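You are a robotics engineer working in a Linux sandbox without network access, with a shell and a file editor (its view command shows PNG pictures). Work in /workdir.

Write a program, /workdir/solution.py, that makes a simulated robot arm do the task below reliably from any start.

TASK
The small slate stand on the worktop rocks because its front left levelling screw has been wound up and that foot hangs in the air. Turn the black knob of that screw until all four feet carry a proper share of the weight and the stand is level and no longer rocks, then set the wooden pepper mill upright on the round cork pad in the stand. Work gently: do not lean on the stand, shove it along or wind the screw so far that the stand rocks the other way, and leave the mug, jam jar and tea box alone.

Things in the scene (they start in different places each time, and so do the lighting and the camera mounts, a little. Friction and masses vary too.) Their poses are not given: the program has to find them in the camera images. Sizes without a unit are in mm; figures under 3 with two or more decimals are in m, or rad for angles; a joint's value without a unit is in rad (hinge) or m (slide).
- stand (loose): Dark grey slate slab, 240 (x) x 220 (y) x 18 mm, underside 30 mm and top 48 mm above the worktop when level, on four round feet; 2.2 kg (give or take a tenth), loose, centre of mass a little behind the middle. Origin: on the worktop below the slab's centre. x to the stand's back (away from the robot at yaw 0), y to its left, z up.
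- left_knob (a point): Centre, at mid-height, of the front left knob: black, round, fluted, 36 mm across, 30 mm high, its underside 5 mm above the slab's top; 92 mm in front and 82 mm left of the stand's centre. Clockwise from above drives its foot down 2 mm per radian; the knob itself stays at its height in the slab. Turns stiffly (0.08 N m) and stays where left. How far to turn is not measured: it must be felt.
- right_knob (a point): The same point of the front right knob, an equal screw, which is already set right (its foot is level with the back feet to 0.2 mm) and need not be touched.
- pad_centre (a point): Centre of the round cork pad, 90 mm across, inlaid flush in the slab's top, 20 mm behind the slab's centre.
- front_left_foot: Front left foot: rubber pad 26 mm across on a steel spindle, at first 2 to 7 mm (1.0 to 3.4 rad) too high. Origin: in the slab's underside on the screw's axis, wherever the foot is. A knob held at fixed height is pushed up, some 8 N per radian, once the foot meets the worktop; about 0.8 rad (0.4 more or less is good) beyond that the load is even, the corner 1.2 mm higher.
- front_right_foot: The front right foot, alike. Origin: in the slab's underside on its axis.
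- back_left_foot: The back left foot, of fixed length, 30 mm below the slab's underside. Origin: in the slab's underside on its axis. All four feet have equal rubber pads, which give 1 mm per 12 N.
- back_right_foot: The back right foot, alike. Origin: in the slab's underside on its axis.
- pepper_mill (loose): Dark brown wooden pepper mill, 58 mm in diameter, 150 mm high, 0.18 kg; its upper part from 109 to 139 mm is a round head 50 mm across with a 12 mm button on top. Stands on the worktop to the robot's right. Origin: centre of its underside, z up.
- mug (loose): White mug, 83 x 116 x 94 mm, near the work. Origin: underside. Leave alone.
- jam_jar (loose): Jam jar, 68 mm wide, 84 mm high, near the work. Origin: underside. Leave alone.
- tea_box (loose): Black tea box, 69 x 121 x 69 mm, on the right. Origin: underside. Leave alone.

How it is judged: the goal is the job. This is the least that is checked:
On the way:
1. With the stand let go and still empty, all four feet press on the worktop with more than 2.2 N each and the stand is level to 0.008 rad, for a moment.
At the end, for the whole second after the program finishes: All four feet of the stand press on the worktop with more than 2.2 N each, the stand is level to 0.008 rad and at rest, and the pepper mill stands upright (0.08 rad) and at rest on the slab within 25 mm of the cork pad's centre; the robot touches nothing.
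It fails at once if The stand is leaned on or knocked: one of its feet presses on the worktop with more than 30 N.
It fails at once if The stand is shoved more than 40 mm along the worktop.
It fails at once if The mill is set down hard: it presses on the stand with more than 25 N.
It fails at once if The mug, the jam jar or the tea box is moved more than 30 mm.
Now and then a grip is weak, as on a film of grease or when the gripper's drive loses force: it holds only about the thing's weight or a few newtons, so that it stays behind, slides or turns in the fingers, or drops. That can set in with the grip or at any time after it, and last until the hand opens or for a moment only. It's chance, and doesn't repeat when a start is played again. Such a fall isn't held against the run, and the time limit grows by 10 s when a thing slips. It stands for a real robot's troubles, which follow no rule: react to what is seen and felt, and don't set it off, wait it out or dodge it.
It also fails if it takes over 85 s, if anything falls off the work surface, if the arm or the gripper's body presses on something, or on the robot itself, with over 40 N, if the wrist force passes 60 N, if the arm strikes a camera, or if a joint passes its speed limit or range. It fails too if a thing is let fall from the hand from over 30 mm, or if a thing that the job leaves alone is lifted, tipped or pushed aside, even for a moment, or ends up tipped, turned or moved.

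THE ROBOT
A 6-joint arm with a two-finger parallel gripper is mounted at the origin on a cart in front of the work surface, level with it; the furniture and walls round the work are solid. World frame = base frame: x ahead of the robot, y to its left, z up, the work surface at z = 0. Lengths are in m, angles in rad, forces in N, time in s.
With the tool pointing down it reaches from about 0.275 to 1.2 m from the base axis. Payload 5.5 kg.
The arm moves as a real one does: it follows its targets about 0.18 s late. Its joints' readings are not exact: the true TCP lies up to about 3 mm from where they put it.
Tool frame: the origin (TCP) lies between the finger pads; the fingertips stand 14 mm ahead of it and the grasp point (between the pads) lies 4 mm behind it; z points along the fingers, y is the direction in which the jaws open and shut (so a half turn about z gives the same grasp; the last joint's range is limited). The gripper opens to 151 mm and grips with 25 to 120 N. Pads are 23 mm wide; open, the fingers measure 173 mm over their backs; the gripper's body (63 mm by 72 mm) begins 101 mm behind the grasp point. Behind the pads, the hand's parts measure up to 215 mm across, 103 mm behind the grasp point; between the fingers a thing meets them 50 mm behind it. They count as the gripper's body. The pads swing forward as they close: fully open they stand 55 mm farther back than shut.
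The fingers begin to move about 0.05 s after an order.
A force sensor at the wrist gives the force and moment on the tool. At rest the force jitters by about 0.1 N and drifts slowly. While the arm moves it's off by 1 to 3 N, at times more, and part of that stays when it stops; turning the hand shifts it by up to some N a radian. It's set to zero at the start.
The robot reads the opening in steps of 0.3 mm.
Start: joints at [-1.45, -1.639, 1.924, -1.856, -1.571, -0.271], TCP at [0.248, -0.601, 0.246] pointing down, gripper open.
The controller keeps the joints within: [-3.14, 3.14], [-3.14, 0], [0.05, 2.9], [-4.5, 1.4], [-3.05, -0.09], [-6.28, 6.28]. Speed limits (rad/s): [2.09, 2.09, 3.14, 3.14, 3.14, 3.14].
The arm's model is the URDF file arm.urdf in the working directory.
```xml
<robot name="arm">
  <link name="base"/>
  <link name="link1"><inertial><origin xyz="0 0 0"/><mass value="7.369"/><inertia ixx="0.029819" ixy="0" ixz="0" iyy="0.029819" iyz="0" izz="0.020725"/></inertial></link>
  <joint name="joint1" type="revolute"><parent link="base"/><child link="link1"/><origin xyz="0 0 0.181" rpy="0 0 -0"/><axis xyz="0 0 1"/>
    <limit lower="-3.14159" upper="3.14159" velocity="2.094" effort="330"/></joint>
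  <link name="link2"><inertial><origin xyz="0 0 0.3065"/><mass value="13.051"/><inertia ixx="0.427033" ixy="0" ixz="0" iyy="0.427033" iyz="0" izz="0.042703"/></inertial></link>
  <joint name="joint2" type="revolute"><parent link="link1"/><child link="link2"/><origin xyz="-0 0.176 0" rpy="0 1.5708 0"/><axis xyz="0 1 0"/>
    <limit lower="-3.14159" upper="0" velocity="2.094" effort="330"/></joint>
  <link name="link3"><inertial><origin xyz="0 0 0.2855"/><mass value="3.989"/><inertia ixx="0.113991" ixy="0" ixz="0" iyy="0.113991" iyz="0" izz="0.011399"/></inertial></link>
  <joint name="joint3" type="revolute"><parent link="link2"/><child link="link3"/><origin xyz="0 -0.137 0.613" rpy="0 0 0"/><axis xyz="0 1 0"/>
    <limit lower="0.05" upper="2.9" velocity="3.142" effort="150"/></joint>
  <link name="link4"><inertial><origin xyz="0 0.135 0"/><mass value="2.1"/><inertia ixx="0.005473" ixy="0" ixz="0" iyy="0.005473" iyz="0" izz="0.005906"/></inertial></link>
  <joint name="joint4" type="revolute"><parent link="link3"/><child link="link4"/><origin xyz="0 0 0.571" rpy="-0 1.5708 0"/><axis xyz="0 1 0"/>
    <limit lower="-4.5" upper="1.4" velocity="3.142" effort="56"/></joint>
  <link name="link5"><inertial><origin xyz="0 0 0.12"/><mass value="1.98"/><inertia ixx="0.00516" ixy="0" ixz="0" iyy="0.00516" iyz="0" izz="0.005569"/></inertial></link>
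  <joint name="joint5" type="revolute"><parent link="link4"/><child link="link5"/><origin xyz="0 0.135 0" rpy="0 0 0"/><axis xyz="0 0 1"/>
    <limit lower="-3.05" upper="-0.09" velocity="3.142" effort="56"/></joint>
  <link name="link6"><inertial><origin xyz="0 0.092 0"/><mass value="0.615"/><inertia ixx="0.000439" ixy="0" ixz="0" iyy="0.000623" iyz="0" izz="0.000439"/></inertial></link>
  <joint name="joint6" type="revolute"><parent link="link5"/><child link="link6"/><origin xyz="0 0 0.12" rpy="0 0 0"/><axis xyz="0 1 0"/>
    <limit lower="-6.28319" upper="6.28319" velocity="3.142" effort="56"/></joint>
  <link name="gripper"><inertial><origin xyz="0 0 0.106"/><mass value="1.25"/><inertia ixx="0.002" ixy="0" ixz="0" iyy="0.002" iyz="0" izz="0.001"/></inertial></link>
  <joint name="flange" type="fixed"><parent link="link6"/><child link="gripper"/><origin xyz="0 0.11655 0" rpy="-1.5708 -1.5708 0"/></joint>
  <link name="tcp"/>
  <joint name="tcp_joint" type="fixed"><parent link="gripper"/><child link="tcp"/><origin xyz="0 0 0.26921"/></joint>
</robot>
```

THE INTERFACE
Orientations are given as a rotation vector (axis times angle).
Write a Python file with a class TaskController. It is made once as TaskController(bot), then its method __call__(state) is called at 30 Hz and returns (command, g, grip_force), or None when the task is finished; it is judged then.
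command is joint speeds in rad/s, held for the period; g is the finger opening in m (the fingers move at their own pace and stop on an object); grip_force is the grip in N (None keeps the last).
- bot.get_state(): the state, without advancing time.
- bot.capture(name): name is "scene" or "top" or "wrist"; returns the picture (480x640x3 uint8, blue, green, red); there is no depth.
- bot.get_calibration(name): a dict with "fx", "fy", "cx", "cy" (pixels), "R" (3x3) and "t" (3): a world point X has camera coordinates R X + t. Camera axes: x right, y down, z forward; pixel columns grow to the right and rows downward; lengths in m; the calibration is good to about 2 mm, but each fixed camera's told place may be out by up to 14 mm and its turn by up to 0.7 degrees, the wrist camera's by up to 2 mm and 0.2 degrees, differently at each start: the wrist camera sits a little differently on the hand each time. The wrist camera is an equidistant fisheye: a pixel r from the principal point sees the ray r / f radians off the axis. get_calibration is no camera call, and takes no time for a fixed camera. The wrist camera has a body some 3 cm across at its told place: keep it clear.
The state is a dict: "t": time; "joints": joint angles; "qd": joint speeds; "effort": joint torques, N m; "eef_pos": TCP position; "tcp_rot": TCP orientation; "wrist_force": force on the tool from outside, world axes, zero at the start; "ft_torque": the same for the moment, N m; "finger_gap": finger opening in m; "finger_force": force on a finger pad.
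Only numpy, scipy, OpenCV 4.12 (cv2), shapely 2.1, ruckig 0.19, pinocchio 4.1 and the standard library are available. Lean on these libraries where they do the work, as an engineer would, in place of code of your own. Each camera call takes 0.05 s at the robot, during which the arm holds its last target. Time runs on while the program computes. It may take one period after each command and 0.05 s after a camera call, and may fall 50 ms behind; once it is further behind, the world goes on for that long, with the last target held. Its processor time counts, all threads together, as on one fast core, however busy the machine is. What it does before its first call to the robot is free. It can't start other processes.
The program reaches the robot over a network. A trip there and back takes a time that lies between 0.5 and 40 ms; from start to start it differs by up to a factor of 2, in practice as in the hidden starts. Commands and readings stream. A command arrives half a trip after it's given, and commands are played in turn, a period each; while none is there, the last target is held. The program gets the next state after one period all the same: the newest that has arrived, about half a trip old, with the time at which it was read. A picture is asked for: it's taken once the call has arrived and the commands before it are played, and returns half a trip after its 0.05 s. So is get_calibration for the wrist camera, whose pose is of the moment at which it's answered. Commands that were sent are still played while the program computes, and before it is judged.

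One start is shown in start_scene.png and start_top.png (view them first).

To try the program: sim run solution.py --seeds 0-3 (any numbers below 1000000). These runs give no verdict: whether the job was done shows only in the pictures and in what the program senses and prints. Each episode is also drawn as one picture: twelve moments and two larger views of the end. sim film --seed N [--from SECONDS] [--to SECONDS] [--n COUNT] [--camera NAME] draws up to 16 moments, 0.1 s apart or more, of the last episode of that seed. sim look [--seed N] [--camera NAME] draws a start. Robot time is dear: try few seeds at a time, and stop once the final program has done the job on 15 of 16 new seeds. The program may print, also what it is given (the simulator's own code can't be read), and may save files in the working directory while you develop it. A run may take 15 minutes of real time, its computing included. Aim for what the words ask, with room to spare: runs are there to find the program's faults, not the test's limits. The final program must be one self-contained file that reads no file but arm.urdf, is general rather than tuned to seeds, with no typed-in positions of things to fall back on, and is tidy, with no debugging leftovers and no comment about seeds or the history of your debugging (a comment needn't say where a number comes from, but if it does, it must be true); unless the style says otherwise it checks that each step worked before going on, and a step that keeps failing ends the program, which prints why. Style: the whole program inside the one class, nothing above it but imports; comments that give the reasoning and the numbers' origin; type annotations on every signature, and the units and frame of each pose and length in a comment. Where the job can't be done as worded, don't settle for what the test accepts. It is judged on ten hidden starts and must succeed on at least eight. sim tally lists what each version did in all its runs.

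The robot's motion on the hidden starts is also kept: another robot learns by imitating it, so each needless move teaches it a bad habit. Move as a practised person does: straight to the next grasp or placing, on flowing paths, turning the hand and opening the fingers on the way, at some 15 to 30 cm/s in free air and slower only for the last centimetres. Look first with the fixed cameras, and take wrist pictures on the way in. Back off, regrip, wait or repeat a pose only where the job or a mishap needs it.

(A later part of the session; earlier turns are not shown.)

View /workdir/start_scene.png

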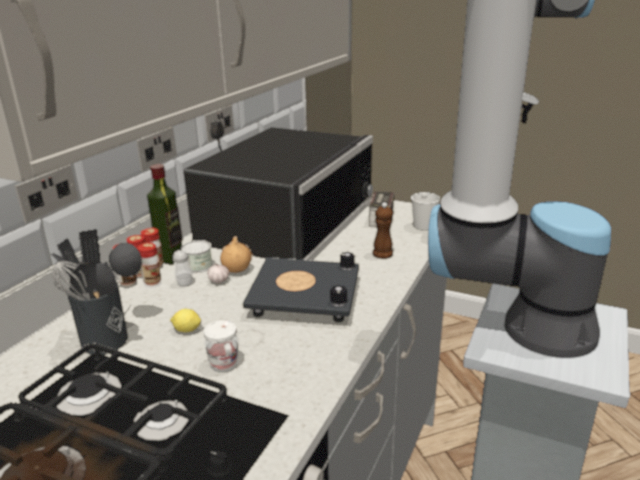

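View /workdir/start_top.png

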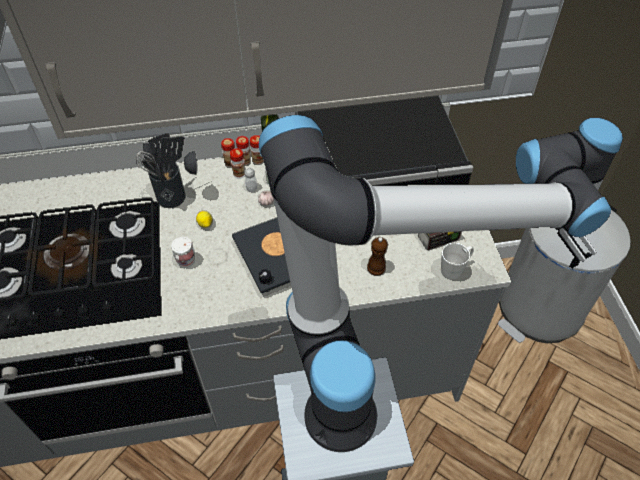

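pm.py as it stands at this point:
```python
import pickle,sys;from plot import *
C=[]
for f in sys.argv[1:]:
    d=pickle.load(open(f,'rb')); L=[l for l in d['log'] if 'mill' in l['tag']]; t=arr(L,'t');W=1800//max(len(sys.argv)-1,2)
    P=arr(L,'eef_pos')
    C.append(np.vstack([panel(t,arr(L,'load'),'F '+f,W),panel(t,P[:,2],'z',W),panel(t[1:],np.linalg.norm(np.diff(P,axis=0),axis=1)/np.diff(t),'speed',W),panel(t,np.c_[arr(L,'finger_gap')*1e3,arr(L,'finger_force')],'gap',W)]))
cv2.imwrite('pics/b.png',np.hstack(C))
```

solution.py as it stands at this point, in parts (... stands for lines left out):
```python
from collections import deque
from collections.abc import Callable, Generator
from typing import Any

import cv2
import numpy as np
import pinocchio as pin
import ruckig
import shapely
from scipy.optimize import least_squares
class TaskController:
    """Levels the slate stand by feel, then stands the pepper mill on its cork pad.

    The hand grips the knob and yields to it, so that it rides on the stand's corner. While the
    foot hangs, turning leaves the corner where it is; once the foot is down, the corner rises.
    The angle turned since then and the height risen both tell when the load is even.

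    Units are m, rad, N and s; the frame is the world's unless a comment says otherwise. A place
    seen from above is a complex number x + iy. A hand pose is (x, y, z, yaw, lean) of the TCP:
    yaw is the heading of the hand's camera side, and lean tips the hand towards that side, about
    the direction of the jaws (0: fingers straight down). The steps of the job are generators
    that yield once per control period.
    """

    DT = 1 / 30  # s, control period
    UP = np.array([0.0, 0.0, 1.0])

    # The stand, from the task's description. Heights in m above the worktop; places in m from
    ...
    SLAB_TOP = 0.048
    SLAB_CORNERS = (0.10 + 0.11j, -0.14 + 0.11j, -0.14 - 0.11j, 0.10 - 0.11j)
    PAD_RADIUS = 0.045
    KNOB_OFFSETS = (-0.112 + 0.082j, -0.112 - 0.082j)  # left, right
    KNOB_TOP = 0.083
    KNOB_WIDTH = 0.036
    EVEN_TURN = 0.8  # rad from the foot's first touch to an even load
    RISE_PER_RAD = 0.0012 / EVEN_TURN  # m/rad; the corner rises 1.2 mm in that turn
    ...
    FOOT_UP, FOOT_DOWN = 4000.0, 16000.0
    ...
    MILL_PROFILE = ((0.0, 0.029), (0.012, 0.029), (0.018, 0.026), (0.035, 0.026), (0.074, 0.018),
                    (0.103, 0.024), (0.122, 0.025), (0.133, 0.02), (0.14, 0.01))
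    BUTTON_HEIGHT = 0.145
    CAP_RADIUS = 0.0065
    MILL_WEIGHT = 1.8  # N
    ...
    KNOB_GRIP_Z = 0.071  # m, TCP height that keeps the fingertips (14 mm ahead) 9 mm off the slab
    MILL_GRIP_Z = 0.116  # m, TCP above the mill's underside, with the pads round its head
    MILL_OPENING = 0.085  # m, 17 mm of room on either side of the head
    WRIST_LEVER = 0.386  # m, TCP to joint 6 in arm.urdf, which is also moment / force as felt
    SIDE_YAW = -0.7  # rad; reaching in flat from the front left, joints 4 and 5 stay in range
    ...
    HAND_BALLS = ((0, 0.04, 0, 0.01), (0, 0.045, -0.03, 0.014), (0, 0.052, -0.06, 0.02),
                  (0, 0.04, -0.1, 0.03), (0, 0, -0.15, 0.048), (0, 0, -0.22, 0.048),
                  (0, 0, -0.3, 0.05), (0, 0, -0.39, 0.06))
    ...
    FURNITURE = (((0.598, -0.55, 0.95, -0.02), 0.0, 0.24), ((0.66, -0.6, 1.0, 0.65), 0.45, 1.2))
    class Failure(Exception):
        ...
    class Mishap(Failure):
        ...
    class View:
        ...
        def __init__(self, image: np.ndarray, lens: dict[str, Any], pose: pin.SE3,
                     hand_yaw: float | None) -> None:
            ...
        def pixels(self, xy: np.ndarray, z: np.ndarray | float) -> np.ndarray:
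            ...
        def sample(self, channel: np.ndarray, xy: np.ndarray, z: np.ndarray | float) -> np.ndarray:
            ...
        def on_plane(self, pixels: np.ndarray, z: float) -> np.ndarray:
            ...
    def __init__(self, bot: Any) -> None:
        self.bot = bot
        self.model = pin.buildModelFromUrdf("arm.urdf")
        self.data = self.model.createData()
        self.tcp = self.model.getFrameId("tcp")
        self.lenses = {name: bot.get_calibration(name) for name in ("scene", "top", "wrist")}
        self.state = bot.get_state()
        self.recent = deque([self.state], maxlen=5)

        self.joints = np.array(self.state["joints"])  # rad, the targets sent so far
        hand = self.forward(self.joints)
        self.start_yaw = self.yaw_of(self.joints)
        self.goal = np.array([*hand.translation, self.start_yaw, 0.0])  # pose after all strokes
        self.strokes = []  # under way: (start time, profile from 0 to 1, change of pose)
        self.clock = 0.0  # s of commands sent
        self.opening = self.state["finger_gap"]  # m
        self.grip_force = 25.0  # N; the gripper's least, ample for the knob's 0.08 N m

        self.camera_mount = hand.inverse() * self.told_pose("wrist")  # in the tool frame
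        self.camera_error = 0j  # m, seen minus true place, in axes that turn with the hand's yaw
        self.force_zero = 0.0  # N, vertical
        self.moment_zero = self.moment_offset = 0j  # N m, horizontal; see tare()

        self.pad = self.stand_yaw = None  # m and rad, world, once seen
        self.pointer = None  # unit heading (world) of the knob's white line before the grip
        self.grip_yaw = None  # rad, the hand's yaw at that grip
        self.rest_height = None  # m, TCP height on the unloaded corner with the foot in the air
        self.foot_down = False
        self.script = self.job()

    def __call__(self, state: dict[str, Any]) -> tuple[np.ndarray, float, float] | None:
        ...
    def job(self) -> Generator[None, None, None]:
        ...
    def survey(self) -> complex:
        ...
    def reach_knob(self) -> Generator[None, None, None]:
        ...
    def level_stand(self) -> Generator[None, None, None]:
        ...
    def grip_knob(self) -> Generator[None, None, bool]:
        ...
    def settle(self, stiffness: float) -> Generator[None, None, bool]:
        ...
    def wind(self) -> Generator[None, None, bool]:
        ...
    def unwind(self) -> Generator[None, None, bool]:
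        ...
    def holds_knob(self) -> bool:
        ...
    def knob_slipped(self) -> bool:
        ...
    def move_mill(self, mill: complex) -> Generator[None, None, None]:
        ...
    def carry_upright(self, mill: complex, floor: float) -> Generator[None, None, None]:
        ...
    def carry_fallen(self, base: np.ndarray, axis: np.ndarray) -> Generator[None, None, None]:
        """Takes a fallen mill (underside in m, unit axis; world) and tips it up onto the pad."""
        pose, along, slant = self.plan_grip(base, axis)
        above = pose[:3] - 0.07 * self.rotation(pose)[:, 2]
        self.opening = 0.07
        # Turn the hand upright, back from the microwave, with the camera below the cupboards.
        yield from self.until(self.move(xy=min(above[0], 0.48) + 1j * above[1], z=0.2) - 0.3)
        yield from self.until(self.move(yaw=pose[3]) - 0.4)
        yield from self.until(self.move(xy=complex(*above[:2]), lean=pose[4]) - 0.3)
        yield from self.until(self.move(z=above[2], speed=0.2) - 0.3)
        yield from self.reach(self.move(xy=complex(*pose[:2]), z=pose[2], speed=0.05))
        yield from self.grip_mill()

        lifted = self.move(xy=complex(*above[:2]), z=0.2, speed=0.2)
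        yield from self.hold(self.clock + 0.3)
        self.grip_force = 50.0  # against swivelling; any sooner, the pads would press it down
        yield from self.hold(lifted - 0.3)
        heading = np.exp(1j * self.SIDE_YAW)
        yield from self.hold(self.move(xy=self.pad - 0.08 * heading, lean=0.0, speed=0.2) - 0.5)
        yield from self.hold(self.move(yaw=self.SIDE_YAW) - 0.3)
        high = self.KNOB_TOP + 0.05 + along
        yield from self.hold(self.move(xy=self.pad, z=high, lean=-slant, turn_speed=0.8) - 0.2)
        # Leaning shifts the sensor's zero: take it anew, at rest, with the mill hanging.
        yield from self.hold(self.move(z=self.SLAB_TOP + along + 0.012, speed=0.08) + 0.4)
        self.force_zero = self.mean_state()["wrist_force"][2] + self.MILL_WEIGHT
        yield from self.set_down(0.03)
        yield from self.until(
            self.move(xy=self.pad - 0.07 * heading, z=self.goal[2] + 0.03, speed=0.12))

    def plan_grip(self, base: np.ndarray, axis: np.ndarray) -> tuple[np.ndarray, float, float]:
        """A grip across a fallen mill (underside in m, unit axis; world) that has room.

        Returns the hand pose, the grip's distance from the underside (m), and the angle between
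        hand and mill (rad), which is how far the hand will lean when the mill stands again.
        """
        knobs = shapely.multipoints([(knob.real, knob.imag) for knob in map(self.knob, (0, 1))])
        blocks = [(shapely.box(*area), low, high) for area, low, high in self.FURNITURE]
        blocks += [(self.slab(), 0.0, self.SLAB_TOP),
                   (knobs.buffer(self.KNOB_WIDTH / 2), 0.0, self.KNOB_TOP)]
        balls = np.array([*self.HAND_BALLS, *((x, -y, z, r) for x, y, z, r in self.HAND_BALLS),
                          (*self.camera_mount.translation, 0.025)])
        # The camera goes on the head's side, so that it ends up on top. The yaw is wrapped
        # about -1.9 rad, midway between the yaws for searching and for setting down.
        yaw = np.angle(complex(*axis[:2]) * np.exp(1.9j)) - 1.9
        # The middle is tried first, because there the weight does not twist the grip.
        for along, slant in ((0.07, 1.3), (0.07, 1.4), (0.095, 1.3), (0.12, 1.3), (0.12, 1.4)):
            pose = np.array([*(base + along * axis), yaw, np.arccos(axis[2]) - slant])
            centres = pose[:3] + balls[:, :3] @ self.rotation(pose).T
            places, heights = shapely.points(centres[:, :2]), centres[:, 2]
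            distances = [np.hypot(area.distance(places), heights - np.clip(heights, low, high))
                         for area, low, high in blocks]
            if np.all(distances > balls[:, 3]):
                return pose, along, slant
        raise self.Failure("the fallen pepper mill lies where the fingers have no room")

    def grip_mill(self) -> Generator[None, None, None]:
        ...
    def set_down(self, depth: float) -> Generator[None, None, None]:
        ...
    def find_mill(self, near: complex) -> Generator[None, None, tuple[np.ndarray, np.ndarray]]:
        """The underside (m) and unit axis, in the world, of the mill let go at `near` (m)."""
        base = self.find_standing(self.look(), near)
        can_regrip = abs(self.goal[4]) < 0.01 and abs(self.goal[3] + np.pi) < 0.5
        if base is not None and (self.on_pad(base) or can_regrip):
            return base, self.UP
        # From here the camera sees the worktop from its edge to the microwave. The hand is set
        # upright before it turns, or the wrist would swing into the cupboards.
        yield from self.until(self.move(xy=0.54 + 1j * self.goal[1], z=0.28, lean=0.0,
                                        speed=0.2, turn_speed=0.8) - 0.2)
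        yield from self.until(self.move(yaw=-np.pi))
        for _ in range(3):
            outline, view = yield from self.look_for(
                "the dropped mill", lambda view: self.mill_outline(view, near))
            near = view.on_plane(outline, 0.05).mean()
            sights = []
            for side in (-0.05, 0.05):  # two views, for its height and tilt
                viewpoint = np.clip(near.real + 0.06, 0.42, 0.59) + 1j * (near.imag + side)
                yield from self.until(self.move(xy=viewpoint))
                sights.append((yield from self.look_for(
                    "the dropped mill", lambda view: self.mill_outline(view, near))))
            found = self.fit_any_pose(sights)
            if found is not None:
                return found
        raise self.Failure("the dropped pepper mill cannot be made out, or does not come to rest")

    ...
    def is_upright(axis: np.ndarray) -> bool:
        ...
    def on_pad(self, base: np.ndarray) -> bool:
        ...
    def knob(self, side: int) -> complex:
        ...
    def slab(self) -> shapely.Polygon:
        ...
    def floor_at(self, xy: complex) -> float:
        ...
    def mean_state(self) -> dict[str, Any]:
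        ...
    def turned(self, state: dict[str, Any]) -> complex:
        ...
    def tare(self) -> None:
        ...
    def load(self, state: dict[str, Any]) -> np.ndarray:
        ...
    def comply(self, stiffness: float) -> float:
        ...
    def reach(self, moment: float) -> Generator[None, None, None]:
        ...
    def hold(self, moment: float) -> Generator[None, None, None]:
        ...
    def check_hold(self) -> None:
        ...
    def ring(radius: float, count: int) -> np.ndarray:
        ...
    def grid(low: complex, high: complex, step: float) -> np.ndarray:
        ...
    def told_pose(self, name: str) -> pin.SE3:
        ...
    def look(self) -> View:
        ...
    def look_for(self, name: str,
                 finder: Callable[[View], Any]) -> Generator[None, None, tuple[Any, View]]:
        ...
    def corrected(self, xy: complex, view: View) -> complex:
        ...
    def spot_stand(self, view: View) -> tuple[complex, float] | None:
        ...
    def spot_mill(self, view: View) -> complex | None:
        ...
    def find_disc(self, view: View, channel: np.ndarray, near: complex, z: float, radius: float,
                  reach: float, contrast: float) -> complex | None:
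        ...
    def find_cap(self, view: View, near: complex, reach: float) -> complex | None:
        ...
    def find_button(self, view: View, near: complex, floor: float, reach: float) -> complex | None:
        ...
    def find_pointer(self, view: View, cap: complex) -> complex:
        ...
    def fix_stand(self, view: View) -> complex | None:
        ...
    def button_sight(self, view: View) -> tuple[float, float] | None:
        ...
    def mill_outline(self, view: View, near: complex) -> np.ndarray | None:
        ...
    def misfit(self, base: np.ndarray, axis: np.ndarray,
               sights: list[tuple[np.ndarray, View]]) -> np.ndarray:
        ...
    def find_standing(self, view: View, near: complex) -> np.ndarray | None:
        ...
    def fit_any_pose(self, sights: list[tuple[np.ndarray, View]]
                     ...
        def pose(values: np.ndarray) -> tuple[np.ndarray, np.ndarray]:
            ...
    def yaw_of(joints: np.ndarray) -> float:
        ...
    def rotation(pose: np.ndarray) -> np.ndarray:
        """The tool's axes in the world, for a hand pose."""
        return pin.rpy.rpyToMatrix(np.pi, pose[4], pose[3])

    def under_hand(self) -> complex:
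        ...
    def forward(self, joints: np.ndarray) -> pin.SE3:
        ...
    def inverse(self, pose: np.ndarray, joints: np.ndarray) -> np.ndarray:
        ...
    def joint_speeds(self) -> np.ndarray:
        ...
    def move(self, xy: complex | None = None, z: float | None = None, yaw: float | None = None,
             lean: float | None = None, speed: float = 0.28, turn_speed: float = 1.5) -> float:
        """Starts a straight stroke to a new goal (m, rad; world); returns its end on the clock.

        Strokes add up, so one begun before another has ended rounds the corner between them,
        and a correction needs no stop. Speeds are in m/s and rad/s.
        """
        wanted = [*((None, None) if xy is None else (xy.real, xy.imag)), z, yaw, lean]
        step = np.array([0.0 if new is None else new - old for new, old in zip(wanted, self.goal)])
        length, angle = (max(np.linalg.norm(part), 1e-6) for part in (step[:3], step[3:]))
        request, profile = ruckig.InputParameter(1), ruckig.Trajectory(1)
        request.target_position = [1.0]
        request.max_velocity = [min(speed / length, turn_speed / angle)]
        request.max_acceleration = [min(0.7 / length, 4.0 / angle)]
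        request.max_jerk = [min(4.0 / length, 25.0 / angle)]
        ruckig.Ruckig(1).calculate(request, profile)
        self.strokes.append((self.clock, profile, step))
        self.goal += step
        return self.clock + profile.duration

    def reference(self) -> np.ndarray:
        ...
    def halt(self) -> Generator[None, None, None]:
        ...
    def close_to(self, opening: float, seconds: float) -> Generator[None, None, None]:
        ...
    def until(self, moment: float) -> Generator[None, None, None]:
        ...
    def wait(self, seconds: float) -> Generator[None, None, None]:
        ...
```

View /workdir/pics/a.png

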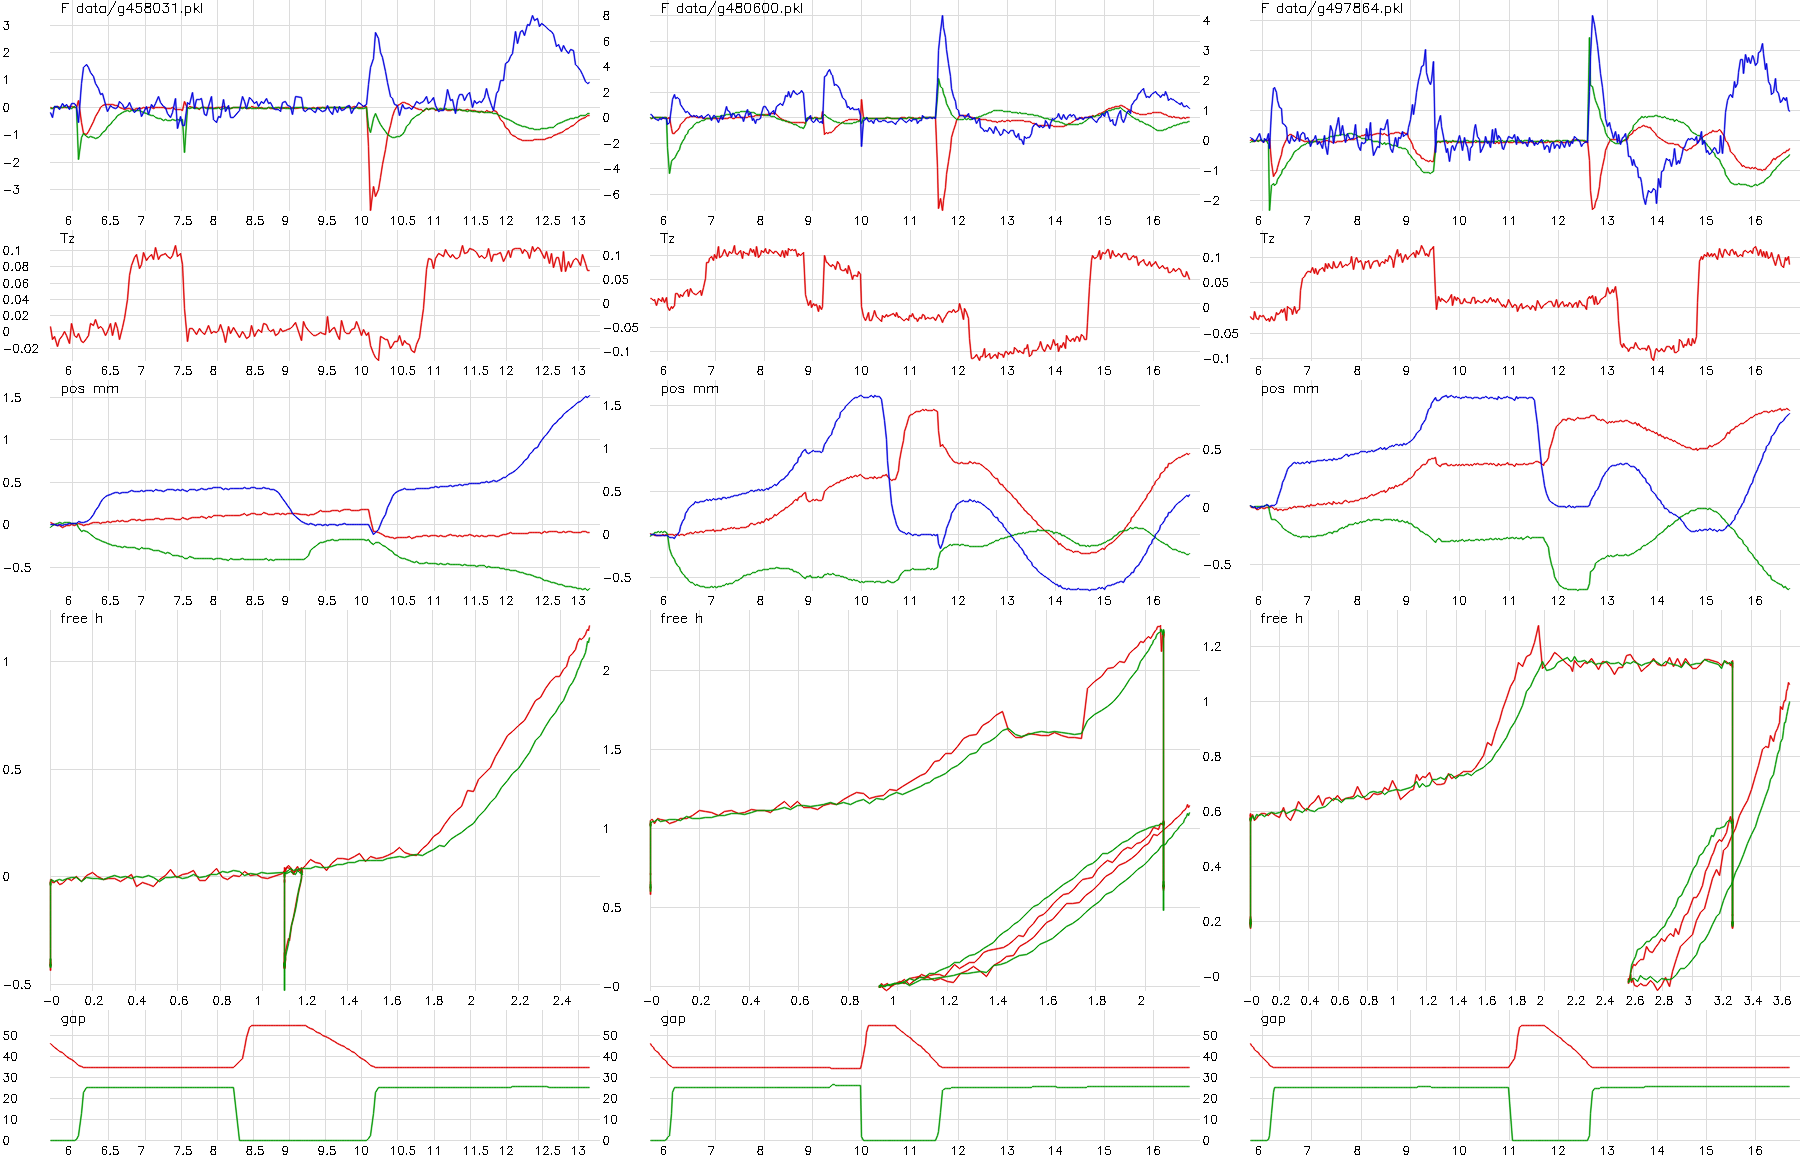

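```bash
cd /workdir; sed -i 's/^FR=.*/FR=(.1,.35,.55)/; s/FR\[s.k%3\]/{479425:.75,458288:.9}.get(s.k,FR[s.k%3])/' drop.txt; cat solution.py harness.txt drop.txt > dev.py; sim run dev.py --seeds 20-23 | grep -v drawn; python pm.py data/e*.pkl;  python - <<'E'
import glob,cv2,numpy as np,os
I=[cv2.imread(max(glob.glob(f'pics/film_*_{s}.png'),key=os.path.getmtime)) for s in (20,21,22,23)]
cv2.imwrite('pics/last.png',cv2.resize(np.vstack([np.hstack(I[:2]),np.hstack(I[2:])]),None,fx=.83,fy=.83,interpolation=cv2.INTER_AREA))
E
```

View /workdir/pics/last.png

View /workdir/pics/b.png

```text
seed 20: ran (29.64 s, 0.42 s of it while the program computed)
  peaks (forces smoothed over 0.04 s; joint_speed as a share of its limit): {'wrist_N': 7.14, 'joint_speed': 0.6}
  printed:
    Mishap: the mill slipped out of the fingers
    standing 8.3 None
    fit 11.2 [[0.51, 0.011, 0.027], [0.005, -1.0, -0.014]]
    plan [ 0.51  -0.059  0.026 -1.566  0.285] (0.07, 1.3)
    standing 28.2 ([0.55, 0.124, 0.048], 'off pad mm', np.float64(3.3))
    done
    id 481838 pad (0.552+0.121j) yaw 0.02 camerr 0j
seed 21: ran (20.14 s)
  peaks (forces smoothed over 0.04 s; joint_speed as a share of its limit): {'wrist_N': 6.53, 'joint_speed': 0.48}
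  printed:
    Mishap: the mill slipped out of the fingers
    standing 9.5 ([0.558, 0.092, 0.048], 'off pad mm', np.float64(82.3))
    Mishap: the mill slipped out of the fingers
    standing 13.0 ([0.557, 0.091, 0.048], 'off pad mm', np.float64(83.6))
    standing 18.8 ([0.57, 0.173, 0.048], 'off pad mm', np.float64(1.5))
    done
    id 479425 pad (0.569+0.173j) yaw -0.25 camerr 0j
seed 22: ran (12.64 s, 0.38 s of it while the program computed)
  peaks (forces smoothed over 0.04 s; joint_speed as a share of its limit): {'wrist_N': 4.94, 'joint_speed': 0.48}
  printed:
    Mishap: the mill slipped out of the fingers
    standing 8.0 None
    fit 10.9 [[0.527, -0.045, 0.03], [0.121, -0.992, -0.037]]
    Giving up: the fallen pepper mill lies where the fingers have no room
    id 469345 pad (0.554+0.094j) yaw 0.09 camerr 0j
seed 23: ran (30.94 s, 0.36 s of it while the program computed)
  peaks (forces smoothed over 0.04 s; joint_speed as a share of its limit): {'wrist_N': 6.57, 'joint_speed': 0.6}
  printed:
    Mishap: the mill slipped out of the fingers
    standing 9.5 None
    fit 12.0 [[0.529, 0.149, 0.085], [-0.08, 0.984, -0.156]]
    plan [ 0.523  0.218  0.074 -4.631  0.428] (0.07, 1.3)
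    standing 29.6 ([0.562, 0.108, 0.048], 'off pad mm', np.float64(7.9))
    done
    id 458288 pad (0.556+0.113j) yaw -0.11 camerr 0j
4 run
```

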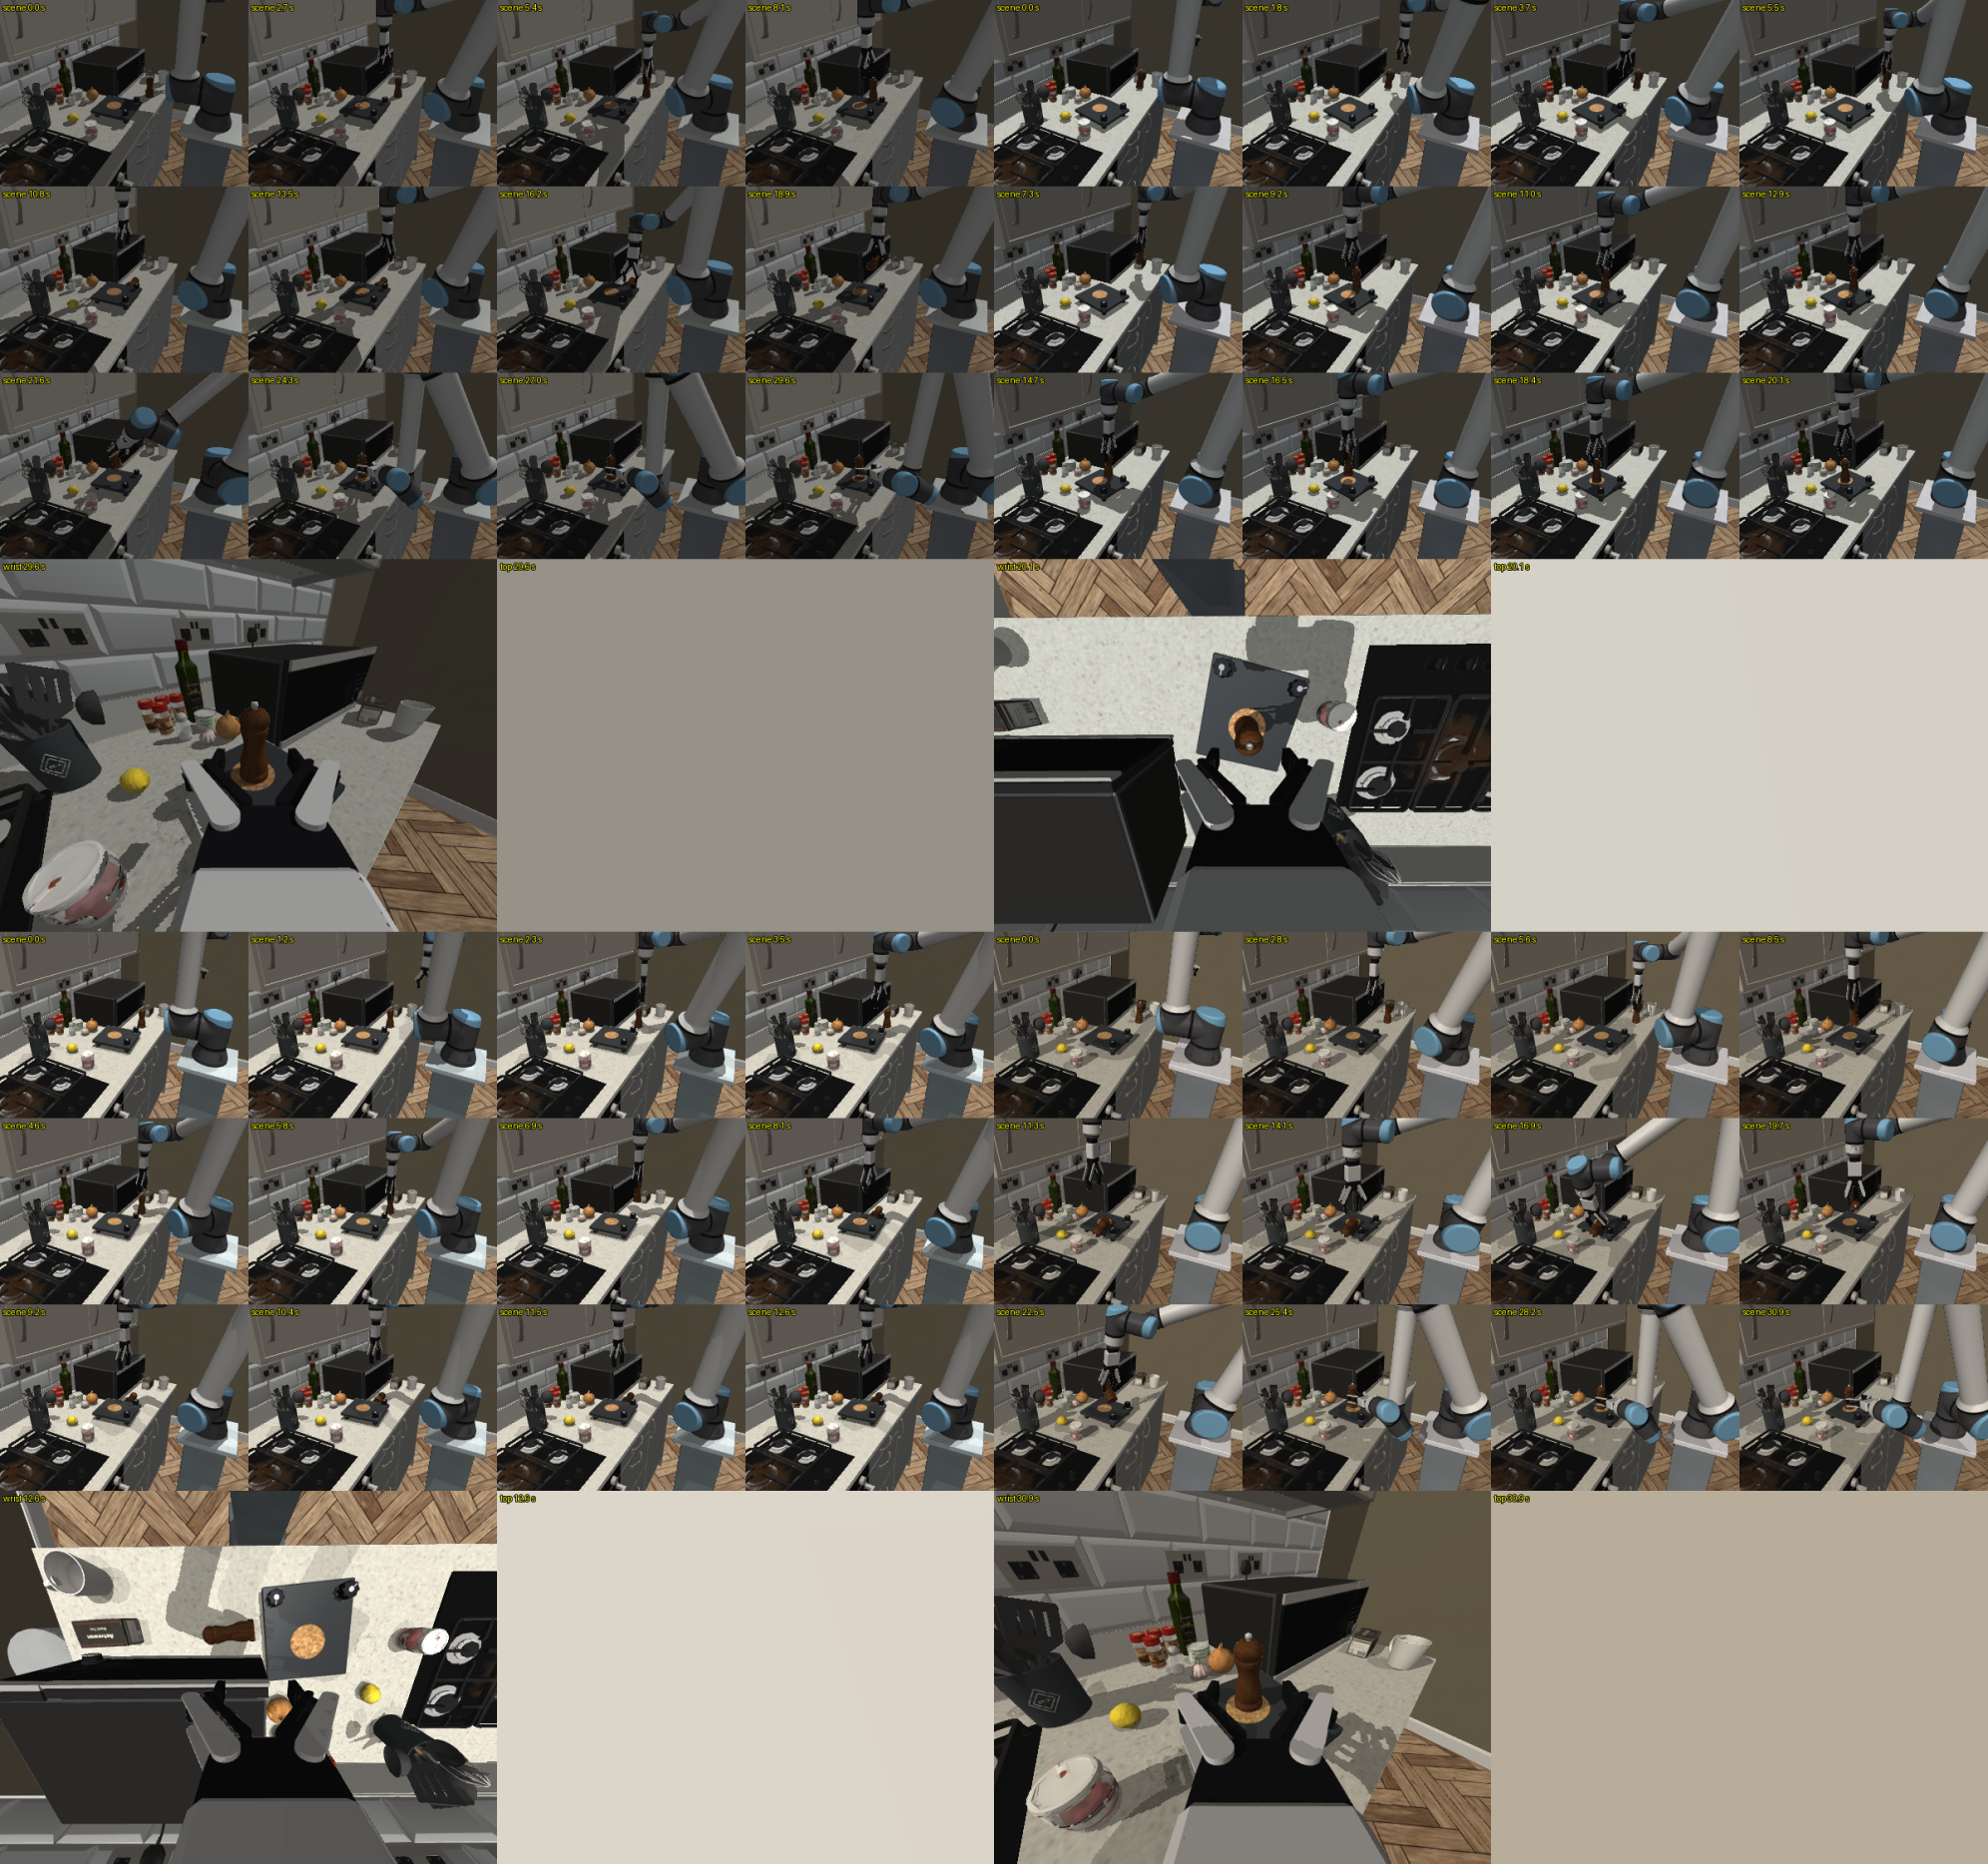

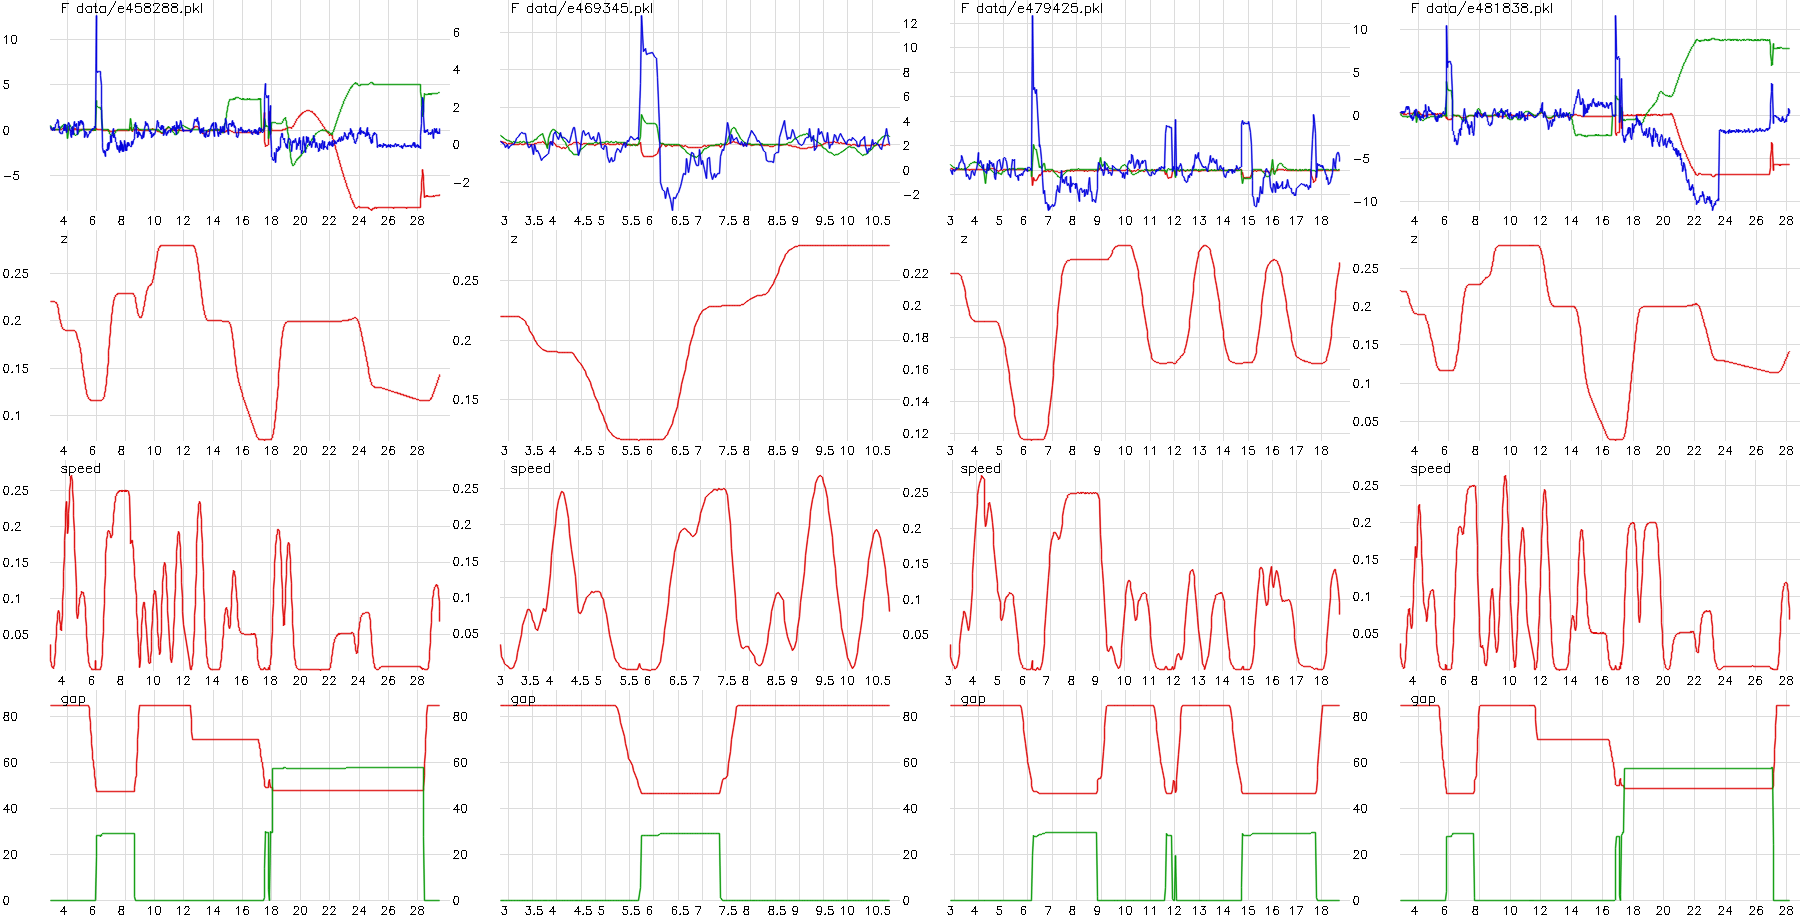

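```bash
cd /workdir; python - <<'E'
t=open('solution.py').read()
def rep(a,b):
    global t
    assert t.count(a)==1,(a,t.count(a)); t=t.replace(a,b)
rep('''A hand pose is (x, y, z, yaw, lean) of the TCP:
    yaw is the heading of the hand's camera side, and lean tips the hand towards that side, about
    the direction of the jaws (0: fingers straight down). The steps of the job are generators
    that yield once per control period.''','''A hand pose is (x, y, z, yaw, lean, roll) of the
    TCP: yaw is the heading of the hand's camera side, lean tips the hand towards that side, and
    roll tips it towards one of its fingers (both 0: fingers straight down). The steps of the job
    are generators that yield once per control period.''')
rep("self.start_yaw, 0.0])  # pose after all strokes","self.start_yaw, 0.0, 0.0])  # after all strokes")
rep("pin.rpy.rpyToMatrix(np.pi, pose[4], pose[3])","pin.rpy.rpyToMatrix(np.pi + pose[5], pose[4], pose[3])")
rep('''             lean: float | None = None, speed: float = 0.28, turn_speed: float = 1.5) -> float:
        """Starts a straight stroke to a new goal (m, rad; world); returns its end on the clock.

        Strokes add up, so one begun before another has ended rounds the corner between them,
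        and a correction needs no stop. Speeds are in m/s and rad/s.
        """
        wanted = [*((None, None) if xy is None else (xy.real, xy.imag)), z, yaw, lean]''','''             tilt: tuple[float | None, float | None] = (None, None), speed: float = 0.28,
             turn_speed: float = 1.5) -> float:
        """Starts a straight stroke to a new goal (m, rad; world); returns its end on the clock.

        `tilt` is (lean, roll); speeds are in m/s and rad/s. Strokes add up, so one begun before
        another has ended rounds the corner between them, and a correction needs no stop.
        """
        wanted = [*((None, None) if xy is None else (xy.real, xy.imag)), z, yaw, *tilt]''')
rep("lean=pose[4])","tilt=tuple(pose[4:]))")
rep("heading, lean=0.0, speed","heading, tilt=(0, 0), speed")
rep("z=0.28, lean=0.0,","z=0.28, tilt=(0, 0),")
rep("lean=-slant, turn_speed=0.8)","tilt=(-slant, 0), turn_speed=0.8)")
rep("abs(self.goal[4]) < 0.01","np.allclose(self.goal[4:], 0)")
rep('''        # The middle is tried first, because there the weight does not twist the grip.
        for along, slant in ((0.07, 1.3), (0.07, 1.4), (0.095, 1.3), (0.12, 1.3), (0.12, 1.4)):
            pose = np.array([*(base + along * axis), yaw, np.arccos(axis[2]) - slant])
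''','''        # The middle is tried first, because there the weight does not twist the grip. Swinging
        # the hand about the mill's axis leaves the grip the same, but gets it off the microwave.
        for along, slant, swing in product((0.07, 0.095, 0.12), (1.3, 1.4), (0.0, 0.25, -0.25)):
            square = pin.rpy.rpyToMatrix(0.0, np.arccos(axis[2]) - slant, yaw)
            roll, lean, swung = pin.rpy.matrixToRpy(pin.exp3(swing * axis) @ square)
            grip = base + along * axis + 0.012 * abs(swing) * self.UP  # room for the low finger
            pose = np.array([*grip, yaw + np.angle(np.exp(1j * (swung - yaw))), lean, roll])
''')
rep("from typing import Any","from itertools import product\nfrom typing import Any")
open('solution.py','w').write(t)
d=open('drop.txt').read()
d=d.replace("        if r and 'hold'","        if s.n and s.opening>.05: s.n=9\n        if r and 'hold'")
open('drop.txt','w').write(d)
E
cat solution.py harness.txt drop.txt > dev.py; sim run dev.py --seeds 22
```

```text
seed 22: ran (29.65 s, 0.44 s of it while the program computed)
  peaks (forces smoothed over 0.04 s; joint_speed as a share of its limit): {'wrist_N': 10.03, 'joint_speed': 0.62}
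  printed:
    Mishap: the mill slipped out of the fingers
    standing 8.0 None
    fit 10.9 [[0.527, -0.045, 0.03], [0.121, -0.992, -0.037]]
    plan [ 0.535 -0.114  0.03  -1.38   0.299  0.262] (0.07, 1.3)
    standing 28.2 ([0.559, 0.092, 0.048], 'off pad mm', np.float64(5.5))
    done
    id 469345 pad (0.554+0.094j) yaw 0.09 camerr 0j
seed 22 drawn, picture: /workdir/pics/film_42_22.png
1 run
```

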